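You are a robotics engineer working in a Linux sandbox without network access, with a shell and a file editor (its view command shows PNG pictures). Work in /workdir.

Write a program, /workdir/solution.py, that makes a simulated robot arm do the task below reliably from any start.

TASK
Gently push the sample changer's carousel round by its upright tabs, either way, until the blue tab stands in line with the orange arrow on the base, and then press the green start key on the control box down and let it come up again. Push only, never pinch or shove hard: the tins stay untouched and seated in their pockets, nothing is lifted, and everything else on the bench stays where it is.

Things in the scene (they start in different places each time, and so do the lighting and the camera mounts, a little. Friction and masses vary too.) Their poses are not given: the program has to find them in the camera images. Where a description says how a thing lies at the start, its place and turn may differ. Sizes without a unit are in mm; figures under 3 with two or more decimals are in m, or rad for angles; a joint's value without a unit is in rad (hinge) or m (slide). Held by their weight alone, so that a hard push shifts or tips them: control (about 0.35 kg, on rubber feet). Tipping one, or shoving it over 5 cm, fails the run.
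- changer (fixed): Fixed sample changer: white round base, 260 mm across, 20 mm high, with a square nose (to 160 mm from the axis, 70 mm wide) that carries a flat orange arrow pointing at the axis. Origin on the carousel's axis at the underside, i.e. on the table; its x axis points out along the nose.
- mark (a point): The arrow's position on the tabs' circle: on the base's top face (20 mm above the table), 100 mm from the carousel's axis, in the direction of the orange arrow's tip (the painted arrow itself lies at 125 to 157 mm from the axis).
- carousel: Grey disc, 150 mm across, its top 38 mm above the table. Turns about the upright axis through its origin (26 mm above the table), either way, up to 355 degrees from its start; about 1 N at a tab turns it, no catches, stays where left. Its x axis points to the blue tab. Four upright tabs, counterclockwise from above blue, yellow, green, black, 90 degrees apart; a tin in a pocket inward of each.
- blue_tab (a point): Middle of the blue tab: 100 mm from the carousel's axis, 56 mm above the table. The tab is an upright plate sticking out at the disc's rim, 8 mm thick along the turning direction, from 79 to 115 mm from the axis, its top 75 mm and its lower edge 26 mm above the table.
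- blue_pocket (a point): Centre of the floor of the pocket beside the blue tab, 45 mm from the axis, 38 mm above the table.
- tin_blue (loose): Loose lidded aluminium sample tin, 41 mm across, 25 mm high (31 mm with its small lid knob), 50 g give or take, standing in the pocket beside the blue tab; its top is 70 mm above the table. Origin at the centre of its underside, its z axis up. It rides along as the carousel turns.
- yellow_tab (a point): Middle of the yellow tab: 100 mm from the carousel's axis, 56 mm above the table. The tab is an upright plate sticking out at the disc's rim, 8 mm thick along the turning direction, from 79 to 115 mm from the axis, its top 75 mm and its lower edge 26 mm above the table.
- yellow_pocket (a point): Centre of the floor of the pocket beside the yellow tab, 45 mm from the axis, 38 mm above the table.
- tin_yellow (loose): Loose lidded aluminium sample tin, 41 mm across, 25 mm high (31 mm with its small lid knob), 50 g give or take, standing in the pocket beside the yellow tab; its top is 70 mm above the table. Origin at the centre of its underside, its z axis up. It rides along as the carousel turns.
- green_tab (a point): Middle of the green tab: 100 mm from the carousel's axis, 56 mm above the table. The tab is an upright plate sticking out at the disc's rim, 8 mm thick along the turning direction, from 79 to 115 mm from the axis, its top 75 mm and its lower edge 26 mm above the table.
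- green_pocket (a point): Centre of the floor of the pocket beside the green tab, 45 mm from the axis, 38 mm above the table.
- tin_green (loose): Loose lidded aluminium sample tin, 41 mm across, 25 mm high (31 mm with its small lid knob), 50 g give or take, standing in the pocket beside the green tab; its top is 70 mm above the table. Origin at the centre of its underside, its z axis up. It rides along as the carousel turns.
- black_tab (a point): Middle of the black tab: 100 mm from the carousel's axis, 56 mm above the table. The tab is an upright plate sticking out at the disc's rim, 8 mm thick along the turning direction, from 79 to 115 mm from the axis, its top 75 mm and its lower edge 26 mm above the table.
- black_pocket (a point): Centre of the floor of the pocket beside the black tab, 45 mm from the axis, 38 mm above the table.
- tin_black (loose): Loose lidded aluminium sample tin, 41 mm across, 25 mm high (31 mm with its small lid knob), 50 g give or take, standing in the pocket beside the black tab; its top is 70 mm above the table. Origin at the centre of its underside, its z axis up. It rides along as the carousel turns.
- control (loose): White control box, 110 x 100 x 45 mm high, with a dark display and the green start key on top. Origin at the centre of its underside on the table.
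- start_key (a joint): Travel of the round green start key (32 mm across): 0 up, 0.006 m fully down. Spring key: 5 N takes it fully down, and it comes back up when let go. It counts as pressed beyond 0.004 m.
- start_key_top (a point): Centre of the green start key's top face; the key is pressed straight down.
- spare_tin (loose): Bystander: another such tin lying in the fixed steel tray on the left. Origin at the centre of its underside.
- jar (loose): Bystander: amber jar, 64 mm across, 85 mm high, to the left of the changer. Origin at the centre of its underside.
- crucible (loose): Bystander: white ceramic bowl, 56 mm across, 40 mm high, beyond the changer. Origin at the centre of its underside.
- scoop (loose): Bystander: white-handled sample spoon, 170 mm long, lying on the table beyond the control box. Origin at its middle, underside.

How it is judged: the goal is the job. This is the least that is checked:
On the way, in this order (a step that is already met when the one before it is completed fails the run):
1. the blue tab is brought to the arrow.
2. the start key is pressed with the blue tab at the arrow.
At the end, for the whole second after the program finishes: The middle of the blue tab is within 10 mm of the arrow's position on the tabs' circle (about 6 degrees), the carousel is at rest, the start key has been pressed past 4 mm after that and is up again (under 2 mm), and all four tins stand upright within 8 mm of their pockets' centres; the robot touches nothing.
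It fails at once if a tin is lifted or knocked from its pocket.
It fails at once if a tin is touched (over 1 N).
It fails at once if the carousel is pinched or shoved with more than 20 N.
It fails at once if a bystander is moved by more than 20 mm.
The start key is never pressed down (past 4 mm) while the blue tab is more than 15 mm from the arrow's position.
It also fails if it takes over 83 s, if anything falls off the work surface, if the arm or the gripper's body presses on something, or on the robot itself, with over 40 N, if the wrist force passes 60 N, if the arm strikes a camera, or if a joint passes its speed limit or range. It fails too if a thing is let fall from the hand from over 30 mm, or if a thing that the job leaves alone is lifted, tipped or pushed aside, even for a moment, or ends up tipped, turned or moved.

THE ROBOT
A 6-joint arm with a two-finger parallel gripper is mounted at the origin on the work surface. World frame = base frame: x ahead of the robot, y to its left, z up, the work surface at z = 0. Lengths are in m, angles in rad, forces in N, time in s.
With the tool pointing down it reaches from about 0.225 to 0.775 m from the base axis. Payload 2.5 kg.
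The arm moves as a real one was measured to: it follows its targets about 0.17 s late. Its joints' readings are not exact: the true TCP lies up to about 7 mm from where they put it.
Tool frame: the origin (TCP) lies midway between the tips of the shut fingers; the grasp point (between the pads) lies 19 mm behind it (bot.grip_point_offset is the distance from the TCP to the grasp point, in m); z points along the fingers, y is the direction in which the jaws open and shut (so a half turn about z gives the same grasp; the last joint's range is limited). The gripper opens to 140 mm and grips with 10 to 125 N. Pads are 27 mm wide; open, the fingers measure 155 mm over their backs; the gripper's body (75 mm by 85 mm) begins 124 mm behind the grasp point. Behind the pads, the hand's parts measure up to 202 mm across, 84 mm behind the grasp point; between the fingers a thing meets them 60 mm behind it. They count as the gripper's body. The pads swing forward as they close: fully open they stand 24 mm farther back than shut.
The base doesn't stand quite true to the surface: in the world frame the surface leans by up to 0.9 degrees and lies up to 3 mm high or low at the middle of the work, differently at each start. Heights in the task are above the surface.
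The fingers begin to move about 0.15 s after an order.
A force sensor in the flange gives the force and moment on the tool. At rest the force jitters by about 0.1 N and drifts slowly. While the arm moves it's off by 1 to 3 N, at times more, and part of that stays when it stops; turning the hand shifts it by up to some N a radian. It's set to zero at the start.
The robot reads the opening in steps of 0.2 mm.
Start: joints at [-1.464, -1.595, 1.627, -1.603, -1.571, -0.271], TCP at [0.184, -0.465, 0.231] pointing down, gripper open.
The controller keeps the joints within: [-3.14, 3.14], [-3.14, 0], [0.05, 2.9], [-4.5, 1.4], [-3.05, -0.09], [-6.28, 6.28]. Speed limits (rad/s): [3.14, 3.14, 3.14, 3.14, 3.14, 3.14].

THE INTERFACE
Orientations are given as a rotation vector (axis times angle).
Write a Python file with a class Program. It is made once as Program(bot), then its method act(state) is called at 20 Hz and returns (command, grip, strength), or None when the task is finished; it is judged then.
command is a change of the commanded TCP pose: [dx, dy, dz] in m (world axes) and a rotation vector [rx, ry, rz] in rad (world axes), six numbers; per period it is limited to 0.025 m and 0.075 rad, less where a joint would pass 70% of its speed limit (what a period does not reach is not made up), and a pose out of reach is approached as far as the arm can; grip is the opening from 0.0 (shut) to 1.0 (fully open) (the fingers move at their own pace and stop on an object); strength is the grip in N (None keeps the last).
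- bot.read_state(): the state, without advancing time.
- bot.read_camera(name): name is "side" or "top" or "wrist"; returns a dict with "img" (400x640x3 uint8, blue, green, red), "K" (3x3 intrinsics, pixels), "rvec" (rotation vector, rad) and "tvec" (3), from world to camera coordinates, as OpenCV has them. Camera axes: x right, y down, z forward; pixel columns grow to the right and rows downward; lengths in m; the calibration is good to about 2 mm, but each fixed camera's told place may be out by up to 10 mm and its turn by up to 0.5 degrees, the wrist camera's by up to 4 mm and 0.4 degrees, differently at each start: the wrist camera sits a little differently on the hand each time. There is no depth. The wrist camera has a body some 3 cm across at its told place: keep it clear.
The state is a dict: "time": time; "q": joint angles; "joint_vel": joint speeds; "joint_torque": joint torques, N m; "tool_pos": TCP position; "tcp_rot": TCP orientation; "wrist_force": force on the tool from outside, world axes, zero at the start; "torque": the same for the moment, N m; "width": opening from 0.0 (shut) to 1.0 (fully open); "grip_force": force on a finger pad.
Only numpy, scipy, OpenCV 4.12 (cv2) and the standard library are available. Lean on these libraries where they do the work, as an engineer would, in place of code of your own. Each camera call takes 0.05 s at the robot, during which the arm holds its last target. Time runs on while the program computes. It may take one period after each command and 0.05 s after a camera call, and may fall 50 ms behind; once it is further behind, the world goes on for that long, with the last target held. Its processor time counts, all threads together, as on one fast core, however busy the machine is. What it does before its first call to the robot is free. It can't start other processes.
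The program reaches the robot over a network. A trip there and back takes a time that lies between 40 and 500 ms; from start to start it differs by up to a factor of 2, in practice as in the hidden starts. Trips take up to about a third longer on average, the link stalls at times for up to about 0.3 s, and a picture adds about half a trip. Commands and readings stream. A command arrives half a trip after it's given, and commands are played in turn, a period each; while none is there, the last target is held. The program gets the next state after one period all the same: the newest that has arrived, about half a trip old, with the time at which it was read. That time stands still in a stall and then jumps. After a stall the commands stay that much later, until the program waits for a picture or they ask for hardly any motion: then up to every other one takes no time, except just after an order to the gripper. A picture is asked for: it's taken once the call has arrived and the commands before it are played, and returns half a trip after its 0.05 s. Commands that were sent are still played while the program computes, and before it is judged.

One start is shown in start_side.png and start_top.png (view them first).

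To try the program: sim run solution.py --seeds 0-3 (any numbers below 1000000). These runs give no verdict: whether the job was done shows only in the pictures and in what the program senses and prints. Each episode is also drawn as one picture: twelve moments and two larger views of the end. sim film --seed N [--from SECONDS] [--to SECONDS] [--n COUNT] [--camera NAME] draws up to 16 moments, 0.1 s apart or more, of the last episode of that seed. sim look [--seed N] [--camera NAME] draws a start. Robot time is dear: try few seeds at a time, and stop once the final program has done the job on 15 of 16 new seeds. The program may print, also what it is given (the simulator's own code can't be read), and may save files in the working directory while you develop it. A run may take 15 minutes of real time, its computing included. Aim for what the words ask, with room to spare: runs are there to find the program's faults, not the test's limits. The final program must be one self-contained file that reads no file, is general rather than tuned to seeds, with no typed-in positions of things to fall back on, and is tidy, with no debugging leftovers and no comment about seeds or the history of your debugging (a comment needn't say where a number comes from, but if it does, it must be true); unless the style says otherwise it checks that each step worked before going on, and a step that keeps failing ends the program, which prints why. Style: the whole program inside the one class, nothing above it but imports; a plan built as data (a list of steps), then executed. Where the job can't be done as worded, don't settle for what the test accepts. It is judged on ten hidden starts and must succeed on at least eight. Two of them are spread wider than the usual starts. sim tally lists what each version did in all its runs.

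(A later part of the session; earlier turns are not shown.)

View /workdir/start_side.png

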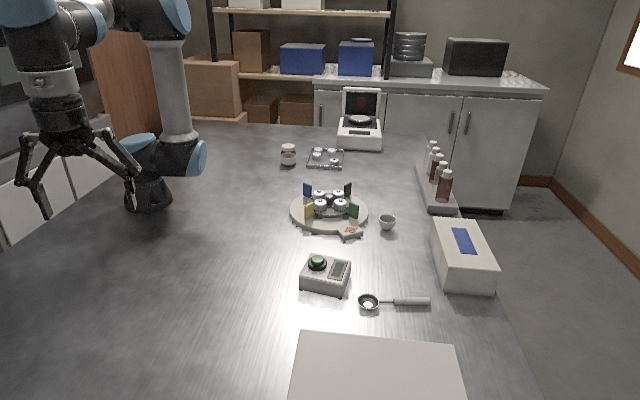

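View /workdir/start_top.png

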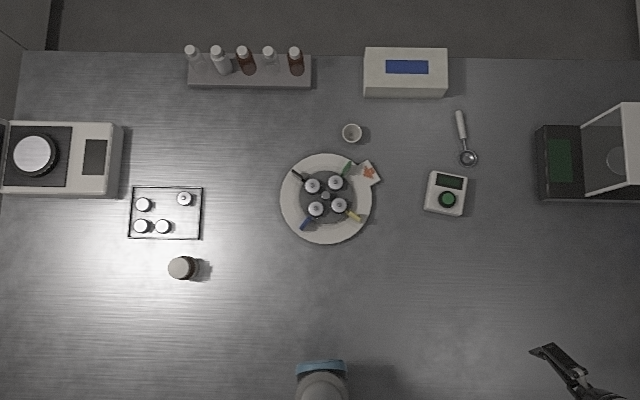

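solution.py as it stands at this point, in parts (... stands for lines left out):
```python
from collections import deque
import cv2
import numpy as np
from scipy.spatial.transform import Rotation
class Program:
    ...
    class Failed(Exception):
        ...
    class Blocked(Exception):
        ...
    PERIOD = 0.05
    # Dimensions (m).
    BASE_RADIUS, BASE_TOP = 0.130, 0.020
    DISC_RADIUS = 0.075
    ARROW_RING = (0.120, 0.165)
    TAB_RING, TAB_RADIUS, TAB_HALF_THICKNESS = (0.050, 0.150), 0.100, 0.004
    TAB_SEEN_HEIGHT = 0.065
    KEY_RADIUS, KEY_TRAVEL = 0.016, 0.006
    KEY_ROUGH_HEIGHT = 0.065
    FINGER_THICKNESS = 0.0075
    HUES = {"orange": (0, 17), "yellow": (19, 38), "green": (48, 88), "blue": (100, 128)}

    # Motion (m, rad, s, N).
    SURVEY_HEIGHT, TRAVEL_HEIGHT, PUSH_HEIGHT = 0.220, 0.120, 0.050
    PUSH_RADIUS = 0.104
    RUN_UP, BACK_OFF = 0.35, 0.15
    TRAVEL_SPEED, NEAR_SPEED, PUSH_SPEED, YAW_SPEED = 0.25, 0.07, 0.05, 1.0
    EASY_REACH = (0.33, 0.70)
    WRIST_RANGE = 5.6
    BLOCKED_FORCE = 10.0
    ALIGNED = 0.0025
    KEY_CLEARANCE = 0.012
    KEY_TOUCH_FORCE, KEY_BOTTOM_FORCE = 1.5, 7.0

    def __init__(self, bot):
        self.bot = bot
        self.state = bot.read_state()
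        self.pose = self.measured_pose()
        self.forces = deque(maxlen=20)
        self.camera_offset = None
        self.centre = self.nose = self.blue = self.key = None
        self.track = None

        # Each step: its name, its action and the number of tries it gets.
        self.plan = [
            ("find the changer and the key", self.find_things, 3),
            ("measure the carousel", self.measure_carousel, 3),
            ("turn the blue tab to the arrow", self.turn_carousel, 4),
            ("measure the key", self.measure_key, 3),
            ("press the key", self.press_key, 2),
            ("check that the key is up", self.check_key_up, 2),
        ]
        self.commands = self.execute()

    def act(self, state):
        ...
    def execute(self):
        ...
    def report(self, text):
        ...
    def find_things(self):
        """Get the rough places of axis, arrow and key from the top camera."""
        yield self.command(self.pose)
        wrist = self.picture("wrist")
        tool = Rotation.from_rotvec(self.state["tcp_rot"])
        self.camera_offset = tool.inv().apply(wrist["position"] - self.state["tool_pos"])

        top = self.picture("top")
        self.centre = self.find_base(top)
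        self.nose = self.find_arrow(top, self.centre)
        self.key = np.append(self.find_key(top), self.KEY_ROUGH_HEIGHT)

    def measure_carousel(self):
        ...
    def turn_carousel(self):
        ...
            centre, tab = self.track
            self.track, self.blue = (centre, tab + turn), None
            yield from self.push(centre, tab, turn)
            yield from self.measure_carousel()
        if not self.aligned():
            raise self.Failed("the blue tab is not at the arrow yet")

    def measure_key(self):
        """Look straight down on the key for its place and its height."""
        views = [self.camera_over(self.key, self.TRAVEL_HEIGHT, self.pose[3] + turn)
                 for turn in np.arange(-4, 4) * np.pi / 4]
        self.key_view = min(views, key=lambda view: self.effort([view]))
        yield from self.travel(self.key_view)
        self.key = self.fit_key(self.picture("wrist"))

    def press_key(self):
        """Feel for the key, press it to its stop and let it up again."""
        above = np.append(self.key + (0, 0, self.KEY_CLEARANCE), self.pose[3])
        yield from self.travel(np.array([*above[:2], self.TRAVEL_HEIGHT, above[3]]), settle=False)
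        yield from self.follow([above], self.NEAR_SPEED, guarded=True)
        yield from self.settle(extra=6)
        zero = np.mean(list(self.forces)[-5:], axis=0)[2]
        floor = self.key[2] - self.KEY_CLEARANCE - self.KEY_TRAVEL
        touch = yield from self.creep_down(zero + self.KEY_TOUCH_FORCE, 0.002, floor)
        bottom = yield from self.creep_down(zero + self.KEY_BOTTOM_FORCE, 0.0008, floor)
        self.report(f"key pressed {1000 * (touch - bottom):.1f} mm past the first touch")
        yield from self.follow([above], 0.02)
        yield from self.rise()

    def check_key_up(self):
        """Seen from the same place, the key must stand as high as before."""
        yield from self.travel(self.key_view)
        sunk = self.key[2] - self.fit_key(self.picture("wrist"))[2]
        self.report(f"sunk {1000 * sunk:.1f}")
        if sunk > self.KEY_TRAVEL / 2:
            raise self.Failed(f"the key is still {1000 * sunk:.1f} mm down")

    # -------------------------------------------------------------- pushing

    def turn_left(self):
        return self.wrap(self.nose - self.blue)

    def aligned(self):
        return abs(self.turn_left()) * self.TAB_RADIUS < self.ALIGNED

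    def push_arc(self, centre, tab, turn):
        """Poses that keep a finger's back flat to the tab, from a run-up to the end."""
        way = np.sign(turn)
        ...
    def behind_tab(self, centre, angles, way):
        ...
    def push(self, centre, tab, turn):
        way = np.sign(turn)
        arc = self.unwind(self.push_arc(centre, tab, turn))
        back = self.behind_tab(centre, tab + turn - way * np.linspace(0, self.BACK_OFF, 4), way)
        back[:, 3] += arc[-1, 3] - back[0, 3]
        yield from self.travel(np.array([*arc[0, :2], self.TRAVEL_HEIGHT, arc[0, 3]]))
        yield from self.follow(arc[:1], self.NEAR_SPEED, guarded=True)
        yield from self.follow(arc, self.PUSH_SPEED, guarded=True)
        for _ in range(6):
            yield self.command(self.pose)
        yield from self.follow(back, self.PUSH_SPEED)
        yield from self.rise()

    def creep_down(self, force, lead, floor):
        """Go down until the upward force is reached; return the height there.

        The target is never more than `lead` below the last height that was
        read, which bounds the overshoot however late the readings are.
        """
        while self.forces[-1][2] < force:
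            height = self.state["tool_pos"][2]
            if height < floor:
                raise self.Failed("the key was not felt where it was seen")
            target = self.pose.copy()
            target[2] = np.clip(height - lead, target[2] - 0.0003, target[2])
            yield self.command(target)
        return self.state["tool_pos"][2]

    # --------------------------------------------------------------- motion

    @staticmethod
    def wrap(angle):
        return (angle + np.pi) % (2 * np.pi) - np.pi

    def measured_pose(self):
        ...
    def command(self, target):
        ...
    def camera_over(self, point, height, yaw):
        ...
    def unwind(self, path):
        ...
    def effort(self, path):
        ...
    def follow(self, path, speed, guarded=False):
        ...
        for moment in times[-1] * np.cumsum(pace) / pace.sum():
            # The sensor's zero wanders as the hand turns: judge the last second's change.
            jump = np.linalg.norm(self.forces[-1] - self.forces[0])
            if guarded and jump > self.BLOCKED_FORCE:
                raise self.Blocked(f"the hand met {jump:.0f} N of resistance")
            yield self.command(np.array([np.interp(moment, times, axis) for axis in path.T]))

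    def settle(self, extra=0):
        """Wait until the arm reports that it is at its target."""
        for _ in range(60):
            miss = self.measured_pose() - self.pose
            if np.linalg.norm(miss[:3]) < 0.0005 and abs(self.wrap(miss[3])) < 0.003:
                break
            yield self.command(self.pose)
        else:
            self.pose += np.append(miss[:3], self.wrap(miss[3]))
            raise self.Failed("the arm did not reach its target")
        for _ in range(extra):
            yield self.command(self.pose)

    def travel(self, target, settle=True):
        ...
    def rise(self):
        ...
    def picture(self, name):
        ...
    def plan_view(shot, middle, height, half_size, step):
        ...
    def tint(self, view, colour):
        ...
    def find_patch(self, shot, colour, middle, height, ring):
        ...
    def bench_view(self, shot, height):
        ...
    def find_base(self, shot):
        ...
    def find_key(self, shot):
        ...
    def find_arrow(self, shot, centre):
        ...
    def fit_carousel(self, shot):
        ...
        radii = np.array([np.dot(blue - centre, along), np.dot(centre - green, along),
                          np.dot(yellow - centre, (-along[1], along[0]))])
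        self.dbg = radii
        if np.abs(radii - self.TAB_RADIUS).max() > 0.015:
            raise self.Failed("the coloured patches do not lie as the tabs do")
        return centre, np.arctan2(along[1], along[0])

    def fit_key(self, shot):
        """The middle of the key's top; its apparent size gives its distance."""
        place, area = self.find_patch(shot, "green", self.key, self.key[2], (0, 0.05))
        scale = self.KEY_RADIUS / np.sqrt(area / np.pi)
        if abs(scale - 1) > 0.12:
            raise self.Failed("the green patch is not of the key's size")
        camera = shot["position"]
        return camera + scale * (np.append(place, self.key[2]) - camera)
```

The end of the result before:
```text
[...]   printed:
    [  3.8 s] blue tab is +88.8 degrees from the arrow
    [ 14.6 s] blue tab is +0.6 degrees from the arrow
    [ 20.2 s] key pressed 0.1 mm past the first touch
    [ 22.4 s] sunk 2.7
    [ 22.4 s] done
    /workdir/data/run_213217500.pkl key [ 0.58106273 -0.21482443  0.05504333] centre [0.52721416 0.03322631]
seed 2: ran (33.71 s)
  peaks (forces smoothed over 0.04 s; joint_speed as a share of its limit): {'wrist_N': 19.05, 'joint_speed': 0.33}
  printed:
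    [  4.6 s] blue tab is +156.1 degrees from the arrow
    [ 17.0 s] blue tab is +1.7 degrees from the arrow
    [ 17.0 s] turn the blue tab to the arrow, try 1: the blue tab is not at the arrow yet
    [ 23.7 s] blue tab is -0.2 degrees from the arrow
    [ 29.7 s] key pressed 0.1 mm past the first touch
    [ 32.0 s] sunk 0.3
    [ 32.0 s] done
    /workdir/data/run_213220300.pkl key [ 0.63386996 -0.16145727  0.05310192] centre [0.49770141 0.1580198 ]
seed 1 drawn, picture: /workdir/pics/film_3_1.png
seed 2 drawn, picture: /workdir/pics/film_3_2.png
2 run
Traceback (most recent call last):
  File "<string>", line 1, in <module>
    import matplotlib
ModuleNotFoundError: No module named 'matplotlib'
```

```bash
cd /workdir; cat > press.py <<'E'
import pickle,sys,numpy as np
for f in sys.argv[1:]:
    d=pickle.load(open(f,'rb')); tp=[t for t,m in d['msg'] if 'pressed' in m][0]
    print(f,d['key'])
    for s,p in d['log']:
        if tp-3<s['time']<tp+1.5: print(f"{s['time']:.2f} cmd {p[2]*1e3:.1f} z {s['tool_pos'][2]*1e3:.2f} F",s['wrist_force'].round(1))
E
python3 press.py data/run_213217500.pkl data/run_213220300.pkl; python3 -c "
import pickle,cv2,numpy as np
im=[]
for f in ('213217500','213220300'):
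    d=pickle.load(open(f'data/run_{f}.pkl','rb')); w=[c['img'] for n,c,s in d['pics'][2:]]
    im.append(np.hstack([w[-3],w[-2]]))
    k=[cv2.resize(x[95:155,292:352],(320,320),interpolation=cv2.INTER_NEAREST) for x in w[-2:]]; im.append(np.hstack(k+k))
cv2.imwrite('m.png',np.vstack(im))"
```

View /workdir/pics/film_3_2.png

View /workdir/m.png

```text
data/run_213217500.pkl [ 0.58106273 -0.21482443  0.05504333]
17.22 cmd 120.0 z 120.00 F [0.8 1.8 0.3]
17.27 cmd 120.0 z 120.02 F [0.4 2.1 0.6]
17.32 cmd 120.0 z 120.04 F [ 0.7  2.  -0.2]
17.38 cmd 120.0 z 120.03 F [ 0.3  1.9 -0.5]
17.42 cmd 120.0 z 120.12 F [ 0.4  2.  -0.3]
17.47 cmd 120.0 z 120.18 F [0.7 2.2 0. ]
17.52 cmd 120.0 z 120.25 F [ 0.7  2.3 -0.2]
17.52 cmd 120.0 z 120.25 F [ 0.7  2.3 -0.2]
17.62 cmd 120.0 z 120.48 F [ 0.2  2.4 -0.3]
17.67 cmd 120.0 z 120.53 F [1.4 1.4 0.2]
17.72 cmd 119.5 z 120.44 F [ 2.3  2.  -0.1]
17.77 cmd 118.6 z 120.28 F [0.7 1.5 0.1]
17.82 cmd 117.2 z 120.22 F [ 1.5  1.5 -0.8]
17.84 cmd 115.3 z 120.19 F [1.6 1.9 0.1]
17.88 cmd 112.9 z 120.14 F [2.2 1.5 0.6]
17.93 cmd 110.1 z 120.07 F [ 1.7  2.1 -0.1]
17.98 cmd 106.8 z 119.99 F [1.7 1.2 0.2]
18.07 cmd 103.0 z 119.55 F [1.7 1.8 0.5]
18.11 cmd 99.2 z 118.98 F [1.7 1.7 0.3]
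18.16 cmd 95.4 z 118.00 F [1.3 1.2 0.4]
18.21 cmd 91.6 z 116.60 F [1.2 1.6 0.2]
18.27 cmd 87.8 z 114.38 F [1.5 1.6 0.4]
18.32 cmd 84.1 z 111.97 F [1.4 1.7 0.3]
18.36 cmd 80.3 z 109.65 F [1.3 1.7 0.5]
18.42 cmd 77.0 z 105.91 F [1.1 1.4 0.4]
18.45 cmd 74.1 z 103.63 F [0.7 1.8 0.5]
18.50 cmd 71.8 z 100.04 F [0.9 1.7 0.8]
18.57 cmd 69.9 z 95.13 F [0.8 1.3 0.6]
18.58 cmd 68.5 z 93.88 F [1.3 1.7 0.2]
18.67 cmd 67.5 z 87.64 F [1.6 1.2 0.1]
18.70 cmd 67.0 z 85.17 F [1.5 1.6 0.3]
18.74 cmd 67.0 z 82.20 F [1.1 1.5 0.2]
18.79 cmd 67.0 z 78.91 F [1.1 1.7 0.1]
18.85 cmd 67.0 z 75.53 F [1.9 1.9 0.4]
18.91 cmd 67.0 z 72.72 F [ 1.5  1.1 -0.2]
18.96 cmd 67.0 z 70.93 F [1.2 1.5 2.1]
19.01 cmd 67.0 z 69.53 F [0.4 1.6 3.2]
19.07 cmd 67.0 z 68.47 F [0.2 1.7 3.7]
19.10 cmd 67.0 z 68.11 F [0.2 2.3 3.8]
19.15 cmd 67.0 z 67.75 F [-0.1  1.8  3.9]
19.20 cmd 67.0 z 67.58 F [-0.3  2.1  4.5]
19.24 cmd 67.0 z 67.50 F [-0.2  2.5  4.5]
19.32 cmd 67.0 z 67.40 F [0.  2.1 4.5]
19.37 cmd 67.0 z 67.38 F [-0.4  1.9  4.5]
19.42 cmd 67.0 z 67.37 F [-0.2  2.1  4.3]
19.47 cmd 67.0 z 67.36 F [-0.4  1.9  4.6]
19.49 cmd 67.0 z 67.36 F [0.  2.1 4.6]
19.54 cmd 66.7 z 67.36 F [-0.4  1.8  4.6]
19.62 cmd 66.4 z 67.34 F [-0.4  2.2  4.5]
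19.66 cmd 66.1 z 67.34 F [-0.4  1.9  4.7]
19.70 cmd 65.8 z 67.36 F [-0.1  2.   4.6]
19.77 cmd 65.5 z 67.35 F [-0.5  2.1  4.2]
19.82 cmd 65.3 z 67.33 F [-0.4  2.2  4.6]
19.85 cmd 65.3 z 67.26 F [-0.4  2.1  4.7]
19.92 cmd 65.1 z 67.05 F [-0.4  2.1  4.9]
19.97 cmd 64.8 z 66.82 F [-0.3  2.6  4.9]
20.02 cmd 64.6 z 66.56 F [-0.6  2.3  5. ]
20.07 cmd 64.6 z 66.29 F [-1.5  2.4  7.6]
20.12 cmd 64.6 z 66.23 F [-2.6  3.5 10.2]
20.16 cmd 64.7 z 66.17 F [-3.2  3.9 11.5]
20.22 cmd 64.9 z 66.11 F [-4.1  4.4 13.9]
20.27 cmd 65.3 z 66.04 F [-4.9  4.8 16. ]
20.31 cmd 65.8 z 66.02 F [-5.6  5.  17.8]
20.35 cmd 66.3 z 65.98 F [-5.9  5.  18.9]
20.39 cmd 66.7 z 65.96 F [-6.1  5.3 19.7]
20.47 cmd 66.9 z 66.00 F [-6.2  5.1 18.7]
20.50 cmd 67.0 z 66.02 F [-5.7  5.1 17.5]
20.55 cmd 68.1 z 66.09 F [-4.8  4.4 14.8]
20.61 cmd 70.3 z 66.20 F [-3.6  3.6 10.8]
20.66 cmd 73.5 z 66.32 F [-1.9  2.4  6.7]
20.71 cmd 77.9 z 66.46 F [-0.7  2.2  4.6]
20.76 cmd 83.3 z 66.69 F [-1.   2.2  5.1]
20.81 cmd 89.7 z 66.96 F [-0.7  1.9  4.7]
20.86 cmd 97.3 z 67.41 F [-0.4  1.7  3.6]
20.91 cmd 103.8 z 68.38 F [-0.2  1.6  2.9]
20.96 cmd 109.2 z 70.06 F [0.6 1.9 1.7]
20.99 cmd 113.5 z 71.65 F [1.3 1.7 0.6]
21.06 cmd 116.8 z 76.05 F [ 1.1  1.3 -0.6]
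21.12 cmd 118.9 z 81.45 F [ 1.2  1.8 -1. ]
21.16 cmd 120.0 z 86.16 F [ 1.7  1.8 -0.9]
21.20 cmd 120.0 z 91.29 F [ 1.1  2.1 -0.9]
21.26 cmd 120.0 z 98.43 F [ 1.1  2.  -0.3]
21.32 cmd 120.0 z 104.89 F [0.8 1.1 0.4]
21.36 cmd 120.0 z 108.86 F [ 1.2  1.5 -0.1]
21.42 cmd 120.0 z 113.31 F [1.5 1.8 0.7]
21.47 cmd 120.0 z 116.07 F [1.4 1.3 0.3]
21.51 cmd 120.0 z 117.55 F [ 1.6  1.2 -0.2]
21.57 cmd 120.0 z 118.68 F [1.8 0.7 0. ]
21.62 cmd 120.0 z 119.27 F [1.6 0.9 0. ]
data/run_213220300.pkl [ 0.63386996 -0.16145727  0.05310192]
26.76 cmd 120.0 z 120.01 F [-1.3  2.1 -0.1]
26.81 cmd 120.0 z 120.01 F [-2.   1.8  0.2]
26.85 cmd 120.0 z 120.00 F [-1.3  1.5  0.1]
26.90 cmd 120.0 z 120.00 F [-1.8  1.3 -0.1]
26.94 cmd 120.0 z 120.00 F [-2.2  1.2 -0.4]
27.02 cmd 120.0 z 119.99 F [-2.1  1.  -0.7]
27.06 cmd 120.0 z 120.00 F [-1.9  1.5  0. ]
27.10 cmd 120.0 z 120.03 F [-1.7  1.6 -0.2]
27.15 cmd 120.0 z 120.02 F [-1.5  1.2 -0.4]
27.18 cmd 119.5 z 120.04 F [-1.5  1.7 -0.2]
27.26 cmd 118.5 z 120.04 F [-1.4  2.9  0.1]
27.30 cmd 117.1 z 120.05 F [-0.8  2.5  0. ]
27.37 cmd 115.1 z 120.01 F [-1.7  3.4  0.2]
27.42 cmd 112.6 z 120.02 F [-1.8  2.5 -0.2]
27.47 cmd 109.7 z 119.97 F [-1.   2.1 -0. ]
27.50 cmd 106.3 z 119.88 F [-0.8  2.4  0. ]
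27.56 cmd 102.4 z 119.52 F [-1.6  1.5  0. ]
27.62 cmd 98.4 z 118.69 F [-1.5  1.9  0.3]
27.65 cmd 94.5 z 117.98 F [-1.5  1.9  0.6]
27.68 cmd 90.6 z 117.06 F [-0.9  2.2  0.4]
27.76 cmd 86.7 z 114.19 F [-1.3  2.3  0.6]
27.82 cmd 82.7 z 111.28 F [-1.1  1.7  0.4]
27.83 cmd 78.8 z 110.33 F [-1.8  1.5  0.5]
27.88 cmd 75.4 z 107.71 F [-1.5  1.6  0.6]
27.96 cmd 72.5 z 101.83 F [-0.9  2.3 -0.1]
28.01 cmd 70.0 z 98.07 F [-0.8  2.1  0.3]
28.06 cmd 68.0 z 94.23 F [-1.5  1.6  0.1]
28.11 cmd 66.6 z 90.35 F [-1.5  2.   0.9]
28.16 cmd 65.6 z 86.48 F [-1.7  1.4 -0.3]
28.21 cmd 65.1 z 82.66 F [-1.2  1.6  0.3]
28.26 cmd 65.1 z 79.08 F [-1.   1.7  0.1]
28.30 cmd 65.1 z 76.35 F [-1.4  1.9  0.1]
28.33 cmd 65.1 z 74.37 F [-1.5  1.9  0.2]
28.36 cmd 65.1 z 73.03 F [-1.3  1.9  0.3]
28.46 cmd 65.1 z 68.86 F [-1.1  2.2  2.3]
28.51 cmd 65.1 z 67.51 F [-1.5  2.   2.8]
28.56 cmd 65.1 z 66.61 F [-1.7  2.4  3.9]
28.61 cmd 65.1 z 66.11 F [-2.   2.6  4. ]
28.66 cmd 65.1 z 65.81 F [-1.9  2.1  4.3]
28.72 cmd 65.1 z 65.63 F [-2.   2.1  4.3]
28.77 cmd 65.1 z 65.56 F [-2.3  2.6  4.8]
28.82 cmd 65.1 z 65.52 F [-2.2  2.5  4.4]
28.86 cmd 65.1 z 65.50 F [-2.2  2.4  4.6]
28.91 cmd 65.1 z 65.49 F [-2.4  2.6  4.9]
28.96 cmd 65.1 z 65.49 F [-2.5  2.4  4.8]
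29.01 cmd 65.1 z 65.48 F [-2.3  2.5  4.6]
29.03 cmd 64.8 z 65.48 F [-2.5  2.5  4.3]
29.12 cmd 64.5 z 65.49 F [-2.1  2.6  4.6]
29.17 cmd 64.2 z 65.48 F [-2.5  2.7  4.8]
29.21 cmd 63.9 z 65.47 F [-2.3  2.6  4.6]
29.27 cmd 63.6 z 65.48 F [-2.4  2.3  4.7]
29.32 cmd 63.5 z 65.45 F [-2.4  2.3  4.7]
29.37 cmd 63.4 z 65.37 F [-2.3  2.5  4.8]
29.42 cmd 63.2 z 65.20 F [-2.6  2.4  4.9]
29.46 cmd 63.0 z 65.05 F [-2.5  2.6  4.9]
29.51 cmd 62.8 z 64.83 F [-2.8  2.7  5.2]
29.56 cmd 62.6 z 64.56 F [-2.7  2.7  5.8]
29.62 cmd 62.6 z 64.34 F [-3.4  3.   8.1]
29.66 cmd 62.6 z 64.30 F [-4.2  3.1  9.6]
29.69 cmd 62.6 z 64.28 F [-4.8  3.4 10.4]
29.73 cmd 62.7 z 64.22 F [-5.4  3.6 11.7]
29.81 cmd 62.9 z 64.16 F [-6.2  4.  14.2]
29.86 cmd 63.3 z 64.10 F [-7.1  4.  15.8]
29.91 cmd 63.8 z 64.06 F [-7.5  4.4 17.1]
29.95 cmd 64.3 z 64.05 F [-8.1  4.6 18. ]
30.00 cmd 64.7 z 64.03 F [-8.3  4.6 18.4]
30.04 cmd 65.0 z 64.04 F [-8.3  4.5 17.9]
30.12 cmd 65.1 z 64.10 F [-7.5  4.2 16.1]
30.16 cmd 66.2 z 64.16 F [-7.   4.2 14.5]
30.21 cmd 68.5 z 64.25 F [-5.7  3.8 10.8]
30.27 cmd 71.8 z 64.39 F [-4.2  3.1  6.5]
30.31 cmd 76.3 z 64.52 F [-3.1  2.4  5. ]
30.35 cmd 81.9 z 64.72 F [-3.1  2.7  5.3]
30.40 cmd 88.6 z 64.98 F [-2.8  2.5  4.5]
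30.46 cmd 96.5 z 65.44 F [-3.1  2.5  3.9]
30.52 cmd 103.2 z 66.54 F [-2.2  2.5  3.2]
30.57 cmd 108.8 z 68.25 F [-1.6  1.8  1.4]
30.62 cmd 113.3 z 70.87 F [-1.8  1.9 -0.7]
30.62 cmd 116.6 z 70.87 F [-1.8  1.9 -0.7]
30.63 cmd 118.9 z 71.94 F [-1.9  1.8 -0.9]
30.63 cmd 120.0 z 71.94 F [-1.9  1.8 -0.9]
30.63 cmd 120.0 z 71.94 F [-1.9  1.8 -0.9]
30.63 cmd 120.0 z 71.94 F [-1.9  1.8 -0.9]
30.91 cmd 120.0 z 101.70 F [-1.1  1.4  0.8]
30.96 cmd 120.0 z 104.90 F [-1.7  1.7  0.8]
31.02 cmd 120.0 z 106.97 F [-1.   1.6 -0.3]
31.05 cmd 120.0 z 108.00 F [-1.   1.9 -1.1]
31.10 cmd 120.0 z 110.17 F [-1.3  1.9 -0.7]
31.15 cmd 120.0 z 112.83 F [-1.2  2.3 -0.2]
31.22 cmd 120.0 z 116.07 F [-1.3  2.  -0. ]
```

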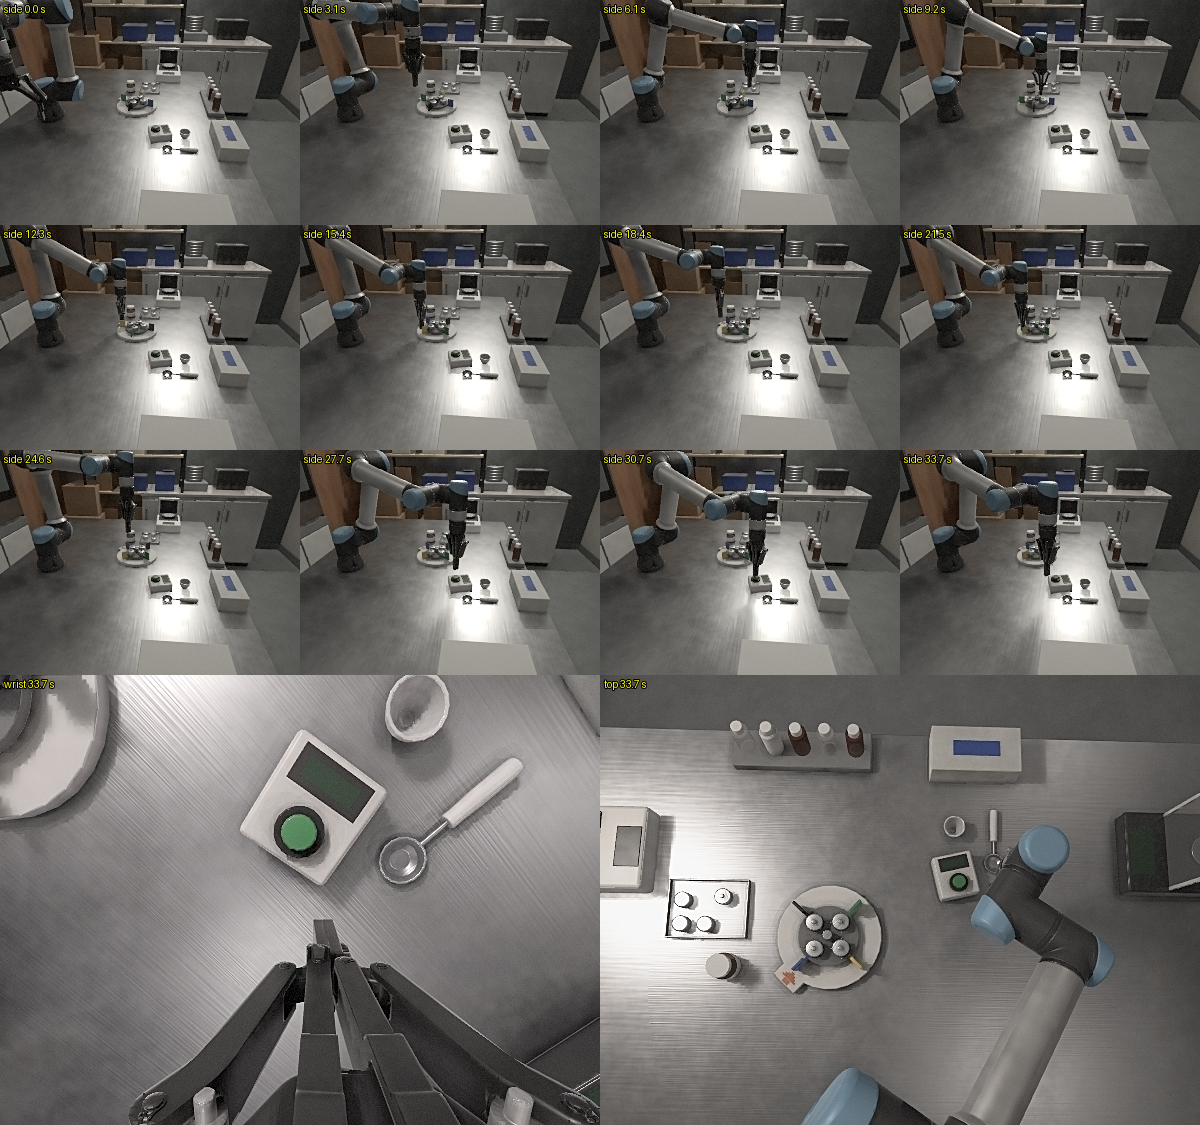

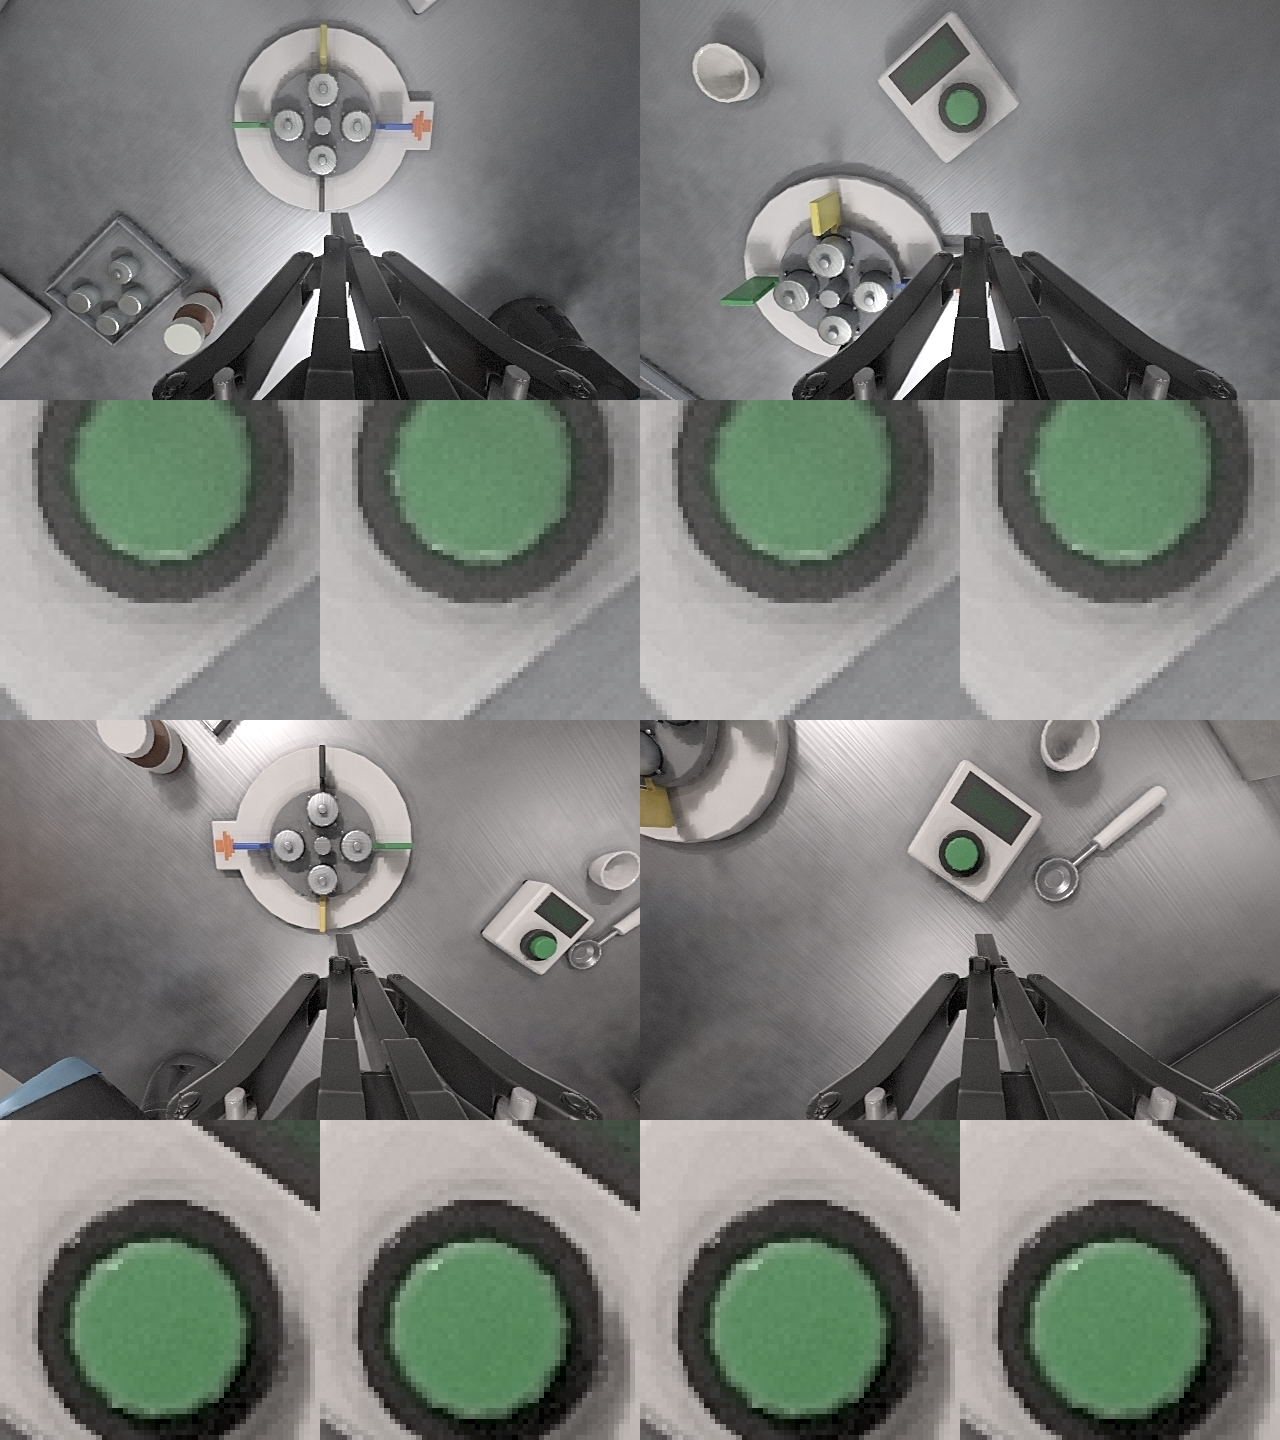

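```bash
cd /workdir; python3 - <<'E'
s=open('solution.py').read()
def between(a,b,new):
    global s
    i=s.index(a); j=s.index(b,i) if b else len(s); s=s[:i]+new+s[j:]
between('    def measure_key','    # -------------------------------------------------------------- pushing','''    def measure_key(self):
        """Look at the key from straight above and from one side."""
        views = [self.camera_over(self.key, self.TRAVEL_HEIGHT, self.pose[3] + turn)
                 for turn in np.arange(-4, 4) * np.pi / 4]
        above = min(views, key=lambda view: self.effort([view]))
        sidestep = self.STEREO_BASE * np.array([-np.sin(above[3]), np.cos(above[3]), 0, 0])
        aside = min(above + sidestep, above - sidestep,
                    key=lambda view: np.linalg.norm(view[:2] - self.centre))
        self.key_views = [aside, above]
        self.key = yield from self.triangulate_key()

    def press_key(self):
        """Feel for the key, press it to its stop and let it up again."""
        start = np.append(self.key + (0, 0, self.KEY_CLEARANCE), self.pose[3])
        yield from self.travel([*start[:2], self.TRAVEL_HEIGHT, start[3]])
        yield from self.follow([start], self.NEAR_SPEED, guarded=True)
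        yield from self.settle()
        yield from self.hold(8)
        zero = np.mean(list(self.forces)[-5:], axis=0)[2]
        floor = self.key[2] - self.KEY_CLEARANCE - self.KEY_TRAVEL
        touch = yield from self.creep_down(zero + self.KEY_TOUCH_FORCE, 0.0025, floor)
        stop = yield from self.creep_down(zero + self.KEY_STOP_FORCE, 0.0008, floor)
        yield from self.follow([start], self.RELEASE_SPEED)
        yield from self.rise()
        self.report(f"the key gave {1000 * (touch - stop):.1f} mm after it was first felt")
        if touch - stop < self.KEY_TRAVEL / 2:
            raise self.Failed("the fingers were stopped too early for a full press")

    def check_key_up(self):
        """Seen from the same places, the key must stand as high as before."""
        sunk = (self.key - (yield from self.triangulate_key()))[2]
        self.report(f"the key stands {-1000 * sunk:+.1f} mm from its former height")
        if sunk > self.KEY_TRAVEL / 3:
            raise self.Failed("the key has not come up again")

''')
between('    def creep_down','    # --------------------------------------------------------------- motion','''    def creep_down(self, force, lead, floor):
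        """Go down until the upward force is reached; return the height there.

        The target stays within about `lead` of the last height that was read,
        which bounds the overshoot however late the readings are. It never
        stops altogether, so the arm's own give cannot stall it.
        """
        slowest, fastest = self.PERIOD * np.array(self.CREEP_SPEEDS)
        while self.forces[-1][2] < force:
            if self.pose[2] < floor:
                raise self.Failed("the key was not felt where it was seen")
            drop = np.clip(self.pose[2] - (self.state["tool_pos"][2] - lead), slowest, fastest)
            yield self.command(self.pose - (0, 0, drop, 0))
        return self.state["tool_pos"][2]

''')
between('    def settle','    def rise','''    def hold(self, periods):
        for _ in range(periods):
            yield self.command(self.pose)

    def settle(self):
        """Wait until the arm reports that it is at its target."""
        for _ in range(60):
            miss = self.measured_pose() - self.pose
            miss[3] = self.wrap(miss[3])
            if np.linalg.norm(miss[:3]) < 0.0005 and abs(miss[3]) < 0.003:
                return
            yield from self.hold(1)
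        self.pose += miss
        raise self.Failed("the arm did not reach its target")

    def travel(self, target):
        yield from self.follow(self.unwind([target]), self.TRAVEL_SPEED)
        yield from self.settle()

''')
between('    def fit_key',None,'''    def triangulate_key(self):
        """Visit the two viewpoints and return the middle of the key's top."""
        projections, pixels = [], []
        for view in self.key_views:
            yield from self.travel(view)
            shot = self.picture("wrist")
            place, area = self.find_patch(shot, "green", self.key, self.key[2], (0, 0.05))
            if abs(np.sqrt(area / np.pi) / self.KEY_RADIUS - 1) > 0.25:
                raise self.Failed("the green patch is not of the key's size")
            pixel = shot["projection"] @ (*place, self.key[2], 1)
            projections.append(shot["projection"])
            pixels.append(pixel[:2] / pixel[2])
        point = cv2.triangulatePoints(*projections, *pixels).ravel()
        return point[:3] / point[3]
''')
s=s.replace('''        for _ in range(6):
            yield self.command(self.pose)
''','''        yield from self.hold(6)
''').replace('''        yield self.command(self.pose)
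        wrist =''','''        yield from self.hold(1)
        wrist =''').replace("self.travel(np.array([*arc[0, :2], self.TRAVEL_HEIGHT, arc[0, 3]]))","self.travel([*arc[0, :2], self.TRAVEL_HEIGHT, arc[0, 3]])")
s=s.replace('''    KEY_CLEARANCE = 0.012
    KEY_TOUCH_FORCE, KEY_BOTTOM_FORCE = 1.5, 7.0''','''    STEREO_BASE, KEY_CLEARANCE = 0.090, 0.015
    CREEP_SPEEDS, RELEASE_SPEED = (0.0002, 0.005), 0.02
    KEY_TOUCH_FORCE, KEY_STOP_FORCE = 1.5, 7.5''').replace("KEY_ROUGH_HEIGHT = 0.065","KEY_ROUGH_HEIGHT = 0.070").replace("        self.track = None\n","        self.track = self.key_views = None\n")
import re
s=re.sub(r' *self\.dbg = .*\n','',s)
open('solution.py','w').write(s)
E
cat > summ.py <<'E'
import pickle,sys,numpy as np
for f in sys.argv[1:]:
    d=pickle.load(open(f,'rb')); L=d['log']
    t=np.array([s['time'] for s,p in L]);X=np.array([s['tool_pos'] for s,p in L]);F=np.array([s['wrist_force'] for s,p in L]);Q=np.array([s['q'] for s,p in L])
    r=np.linalg.norm(X[:,:2]-d['centre'],axis=1); push=(X[:,2]<.078)&(r<.13); key=np.linalg.norm(X[:,:2]-d['key'][:2],axis=1)<.005
    J=np.r_[np.zeros(19),np.linalg.norm(F[19:]-F[:-19],axis=1)]
    print(f[-13:],f"push r {r[push].min()*1e3:.0f}-{r[push].max()*1e3:.0f} jump {J[push].max():.1f} | key seen {d['key'][2]*1e3:.1f} bottom+6 {X[key,2].min()*1e3+6.3:.1f} Fz {F[key,2].max():.1f} | reach {np.hypot(*X[:,:2].T).max():.2f} q6 {Q[:,5].min():.1f} {Q[:,5].max():.1f}")
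E
rm data/run_*; cat solution.py tail.py > dev.py; sim run dev.py --seeds 3,13,39,48 || sim run dev.py --seeds 3-6; python3 summ.py data/run_*
```

```text
seed 3: ran (38.58 s)
  peaks (forces smoothed over 0.04 s; joint_speed as a share of its limit): {'wrist_N': 8.6, 'joint_speed': 0.25}
  printed:
    [  4.5 s] blue tab is +172.9 degrees from the arrow
    [ 17.6 s] blue tab is -0.5 degrees from the arrow
    [ 34.1 s] the key gave 6.0 mm after it was first felt
    [ 36.8 s] the key stands -0.3 mm from its former height
    [ 36.8 s] done
    /workdir/data/run_213309581.pkl key [ 0.57845192 -0.31916788  0.06627916] centre [0.57675479 0.14075804]
seed 13: ran (36.18 s)
  peaks (forces smoothed over 0.04 s; joint_speed as a share of its limit): {'wrist_N': 9.67, 'joint_speed': 0.33}
  printed:
    [  4.5 s] blue tab is -92.5 degrees from the arrow
    [ 15.5 s] blue tab is -0.1 degrees from the arrow
    [ 31.8 s] the key gave 5.6 mm after it was first felt
    [ 34.5 s] the key stands +0.1 mm from its former height
    [ 34.5 s] done
    /workdir/data/run_213311635.pkl key [ 0.61431803 -0.29923507  0.06916778] centre [0.54286318 0.14079821]
seed 39: ran (37.35 s)
  peaks (forces smoothed over 0.04 s; joint_speed as a share of its limit): {'wrist_N': 8.47, 'joint_speed': 0.37}
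  printed:
    [  4.4 s] blue tab is -110.1 degrees from the arrow
    [ 16.5 s] blue tab is +0.3 degrees from the arrow
    [ 32.8 s] the key gave 6.1 mm after it was first felt
    [ 35.7 s] the key stands -0.1 mm from its former height
    [ 35.7 s] done
    /workdir/data/run_213309170.pkl key [ 0.6401829  -0.24696584  0.06938088] centre [0.5021052  0.16885989]
seed 48: ran (34.86 s)
  peaks (forces smoothed over 0.04 s; joint_speed as a share of its limit): {'wrist_N': 11.92, 'joint_speed': 0.21}
  printed:
    [  4.1 s] blue tab is +172.3 degrees from the arrow
    [ 17.1 s] blue tab is -0.9 degrees from the arrow
    [ 30.3 s] the key gave 5.0 mm after it was first felt
    [ 33.2 s] the key stands -0.5 mm from its former height
    [ 33.2 s] done
    /workdir/data/run_213306306.pkl key [ 0.45130923 -0.27222846  0.06410384] centre [0.63350865 0.00546408]
seed 3 drawn, picture: /workdir/pics/film_7_3.png
seed 13 drawn, picture: /workdir/pics/film_7_13.png
seed 39 drawn, picture: /workdir/pics/film_7_39.png
seed 48 drawn, picture: /workdir/pics/film_7_48.png
4 run
213306306.pkl push r 94-114 jump 2.6 | key seen 64.1 bottom+6 72.1 Fz 11.5 | reach 0.71 q6 -3.1 1.0
213309170.pkl push r 105-105 jump 2.0 | key seen 69.4 bottom+6 72.0 Fz 8.4 | reach 0.69 q6 -0.3 4.1
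213309581.pkl push r 103-106 jump 2.5 | key seen 66.3 bottom+6 69.1 Fz 8.6 | reach 0.66 q6 -1.8 1.9
213311635.pkl push r 104-105 jump 2.8 | key seen 69.2 bottom+6 71.6 Fz 9.0 | reach 0.68 q6 -0.3 3.9
```

```bash
cd /workdir; python3 - <<'E'
import pickle,numpy as np,glob,cv2
im=[]
for f in sorted(glob.glob('data/run_*')):
    d=pickle.load(open(f,'rb'));L=d['log']
    X=np.array([s['tool_pos'] for s,p in L]);F=np.array([s['wrist_force'] for s,p in L])
    k=np.where(np.linalg.norm(X[:,:2]-d['key'][:2],axis=1)<.005)[0]; e=k[X[k,2].argmin()]; k=k[k<=e]
    zb=X[e,2]
    print(f,' '.join(f"{z:.0f}:{F[k[np.abs(X[k,2]-zb-z/1e3).argmin()],2]:.1f}" for z in np.arange(10,-1,-1)))
    w=[c['img'] for n,c,s in d['pics'][2:]]
    im.append(np.hstack([w[0][:240,160:480],w[1][:240,160:480],w[2][:240,160:480],w[3][:240,160:480]]))
cv2.imwrite('m.png',np.vstack(im))
E
sim film --seed 48 --from 6 --to 16 --n 8 --camera wrist; sim film --seed 48 --from 26 --to 30 --n 4 --camera wrist
```

View /workdir/m.png

```text
data/run_213306306.pkl 10:0.0 9:-0.2 8:0.1 7:-0.4 6:1.7 5:2.1 4:2.8 3:3.5 2:4.3 1:4.7 0:11.5
data/run_213309170.pkl 10:0.4 9:0.2 8:0.1 7:0.2 6:2.0 5:2.6 4:2.5 3:3.6 2:3.9 1:4.4 0:8.4
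data/run_213309581.pkl 10:0.3 9:0.1 8:-0.2 7:-0.6 6:1.4 5:1.6 4:2.5 3:3.0 2:3.9 1:4.4 0:7.6
data/run_213311635.pkl 10:0.4 9:0.5 8:0.7 7:0.3 6:1.7 5:2.6 4:3.0 3:3.6 2:4.5 1:4.9 0:9.0
picture: /workdir/pics/part_0_48.png
picture: /workdir/pics/part_1_48.png
```

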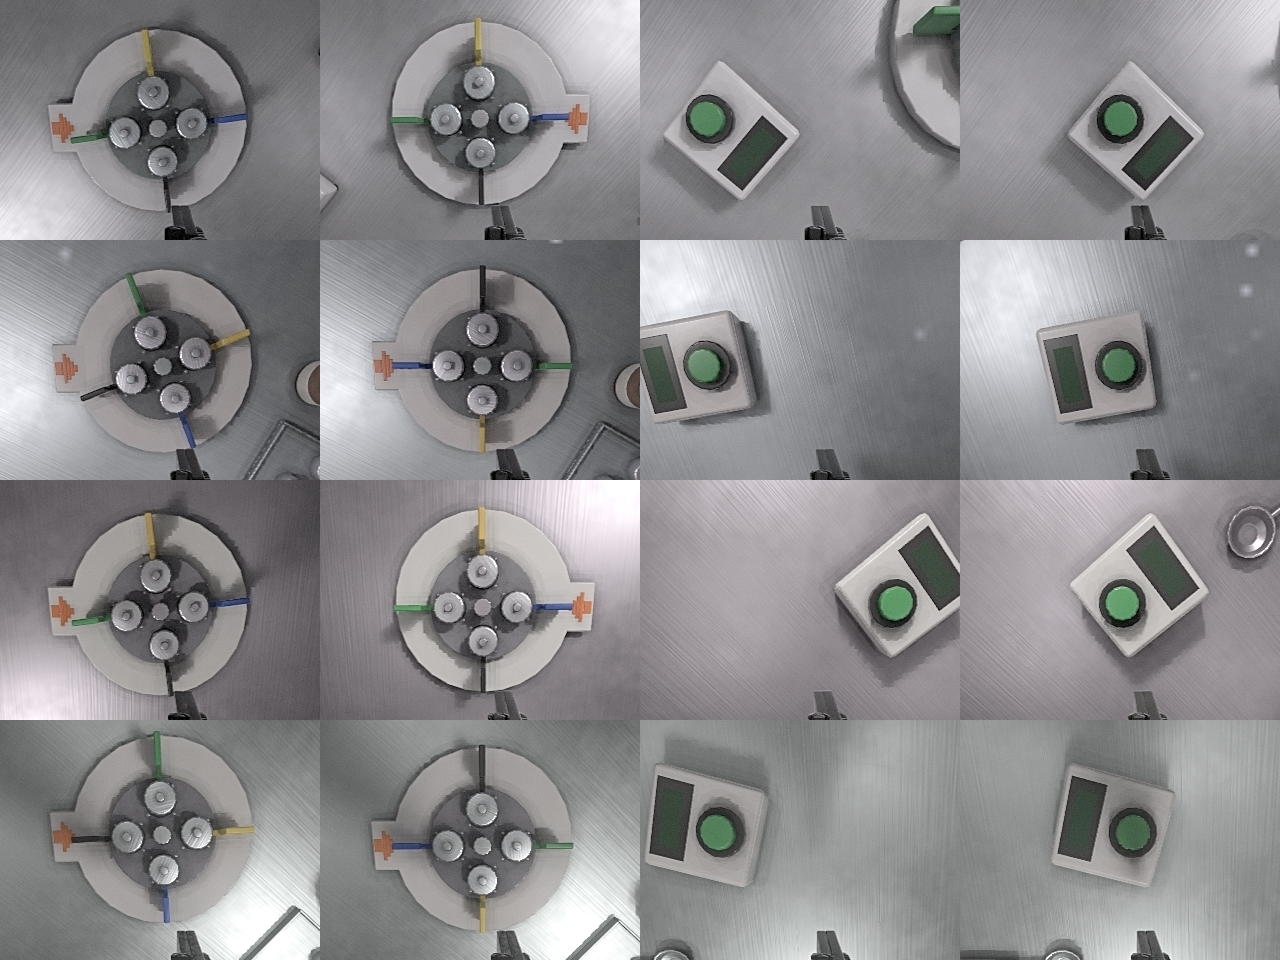

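View /workdir/pics/part_0_48.png

View /workdir/pics/part_1_48.png

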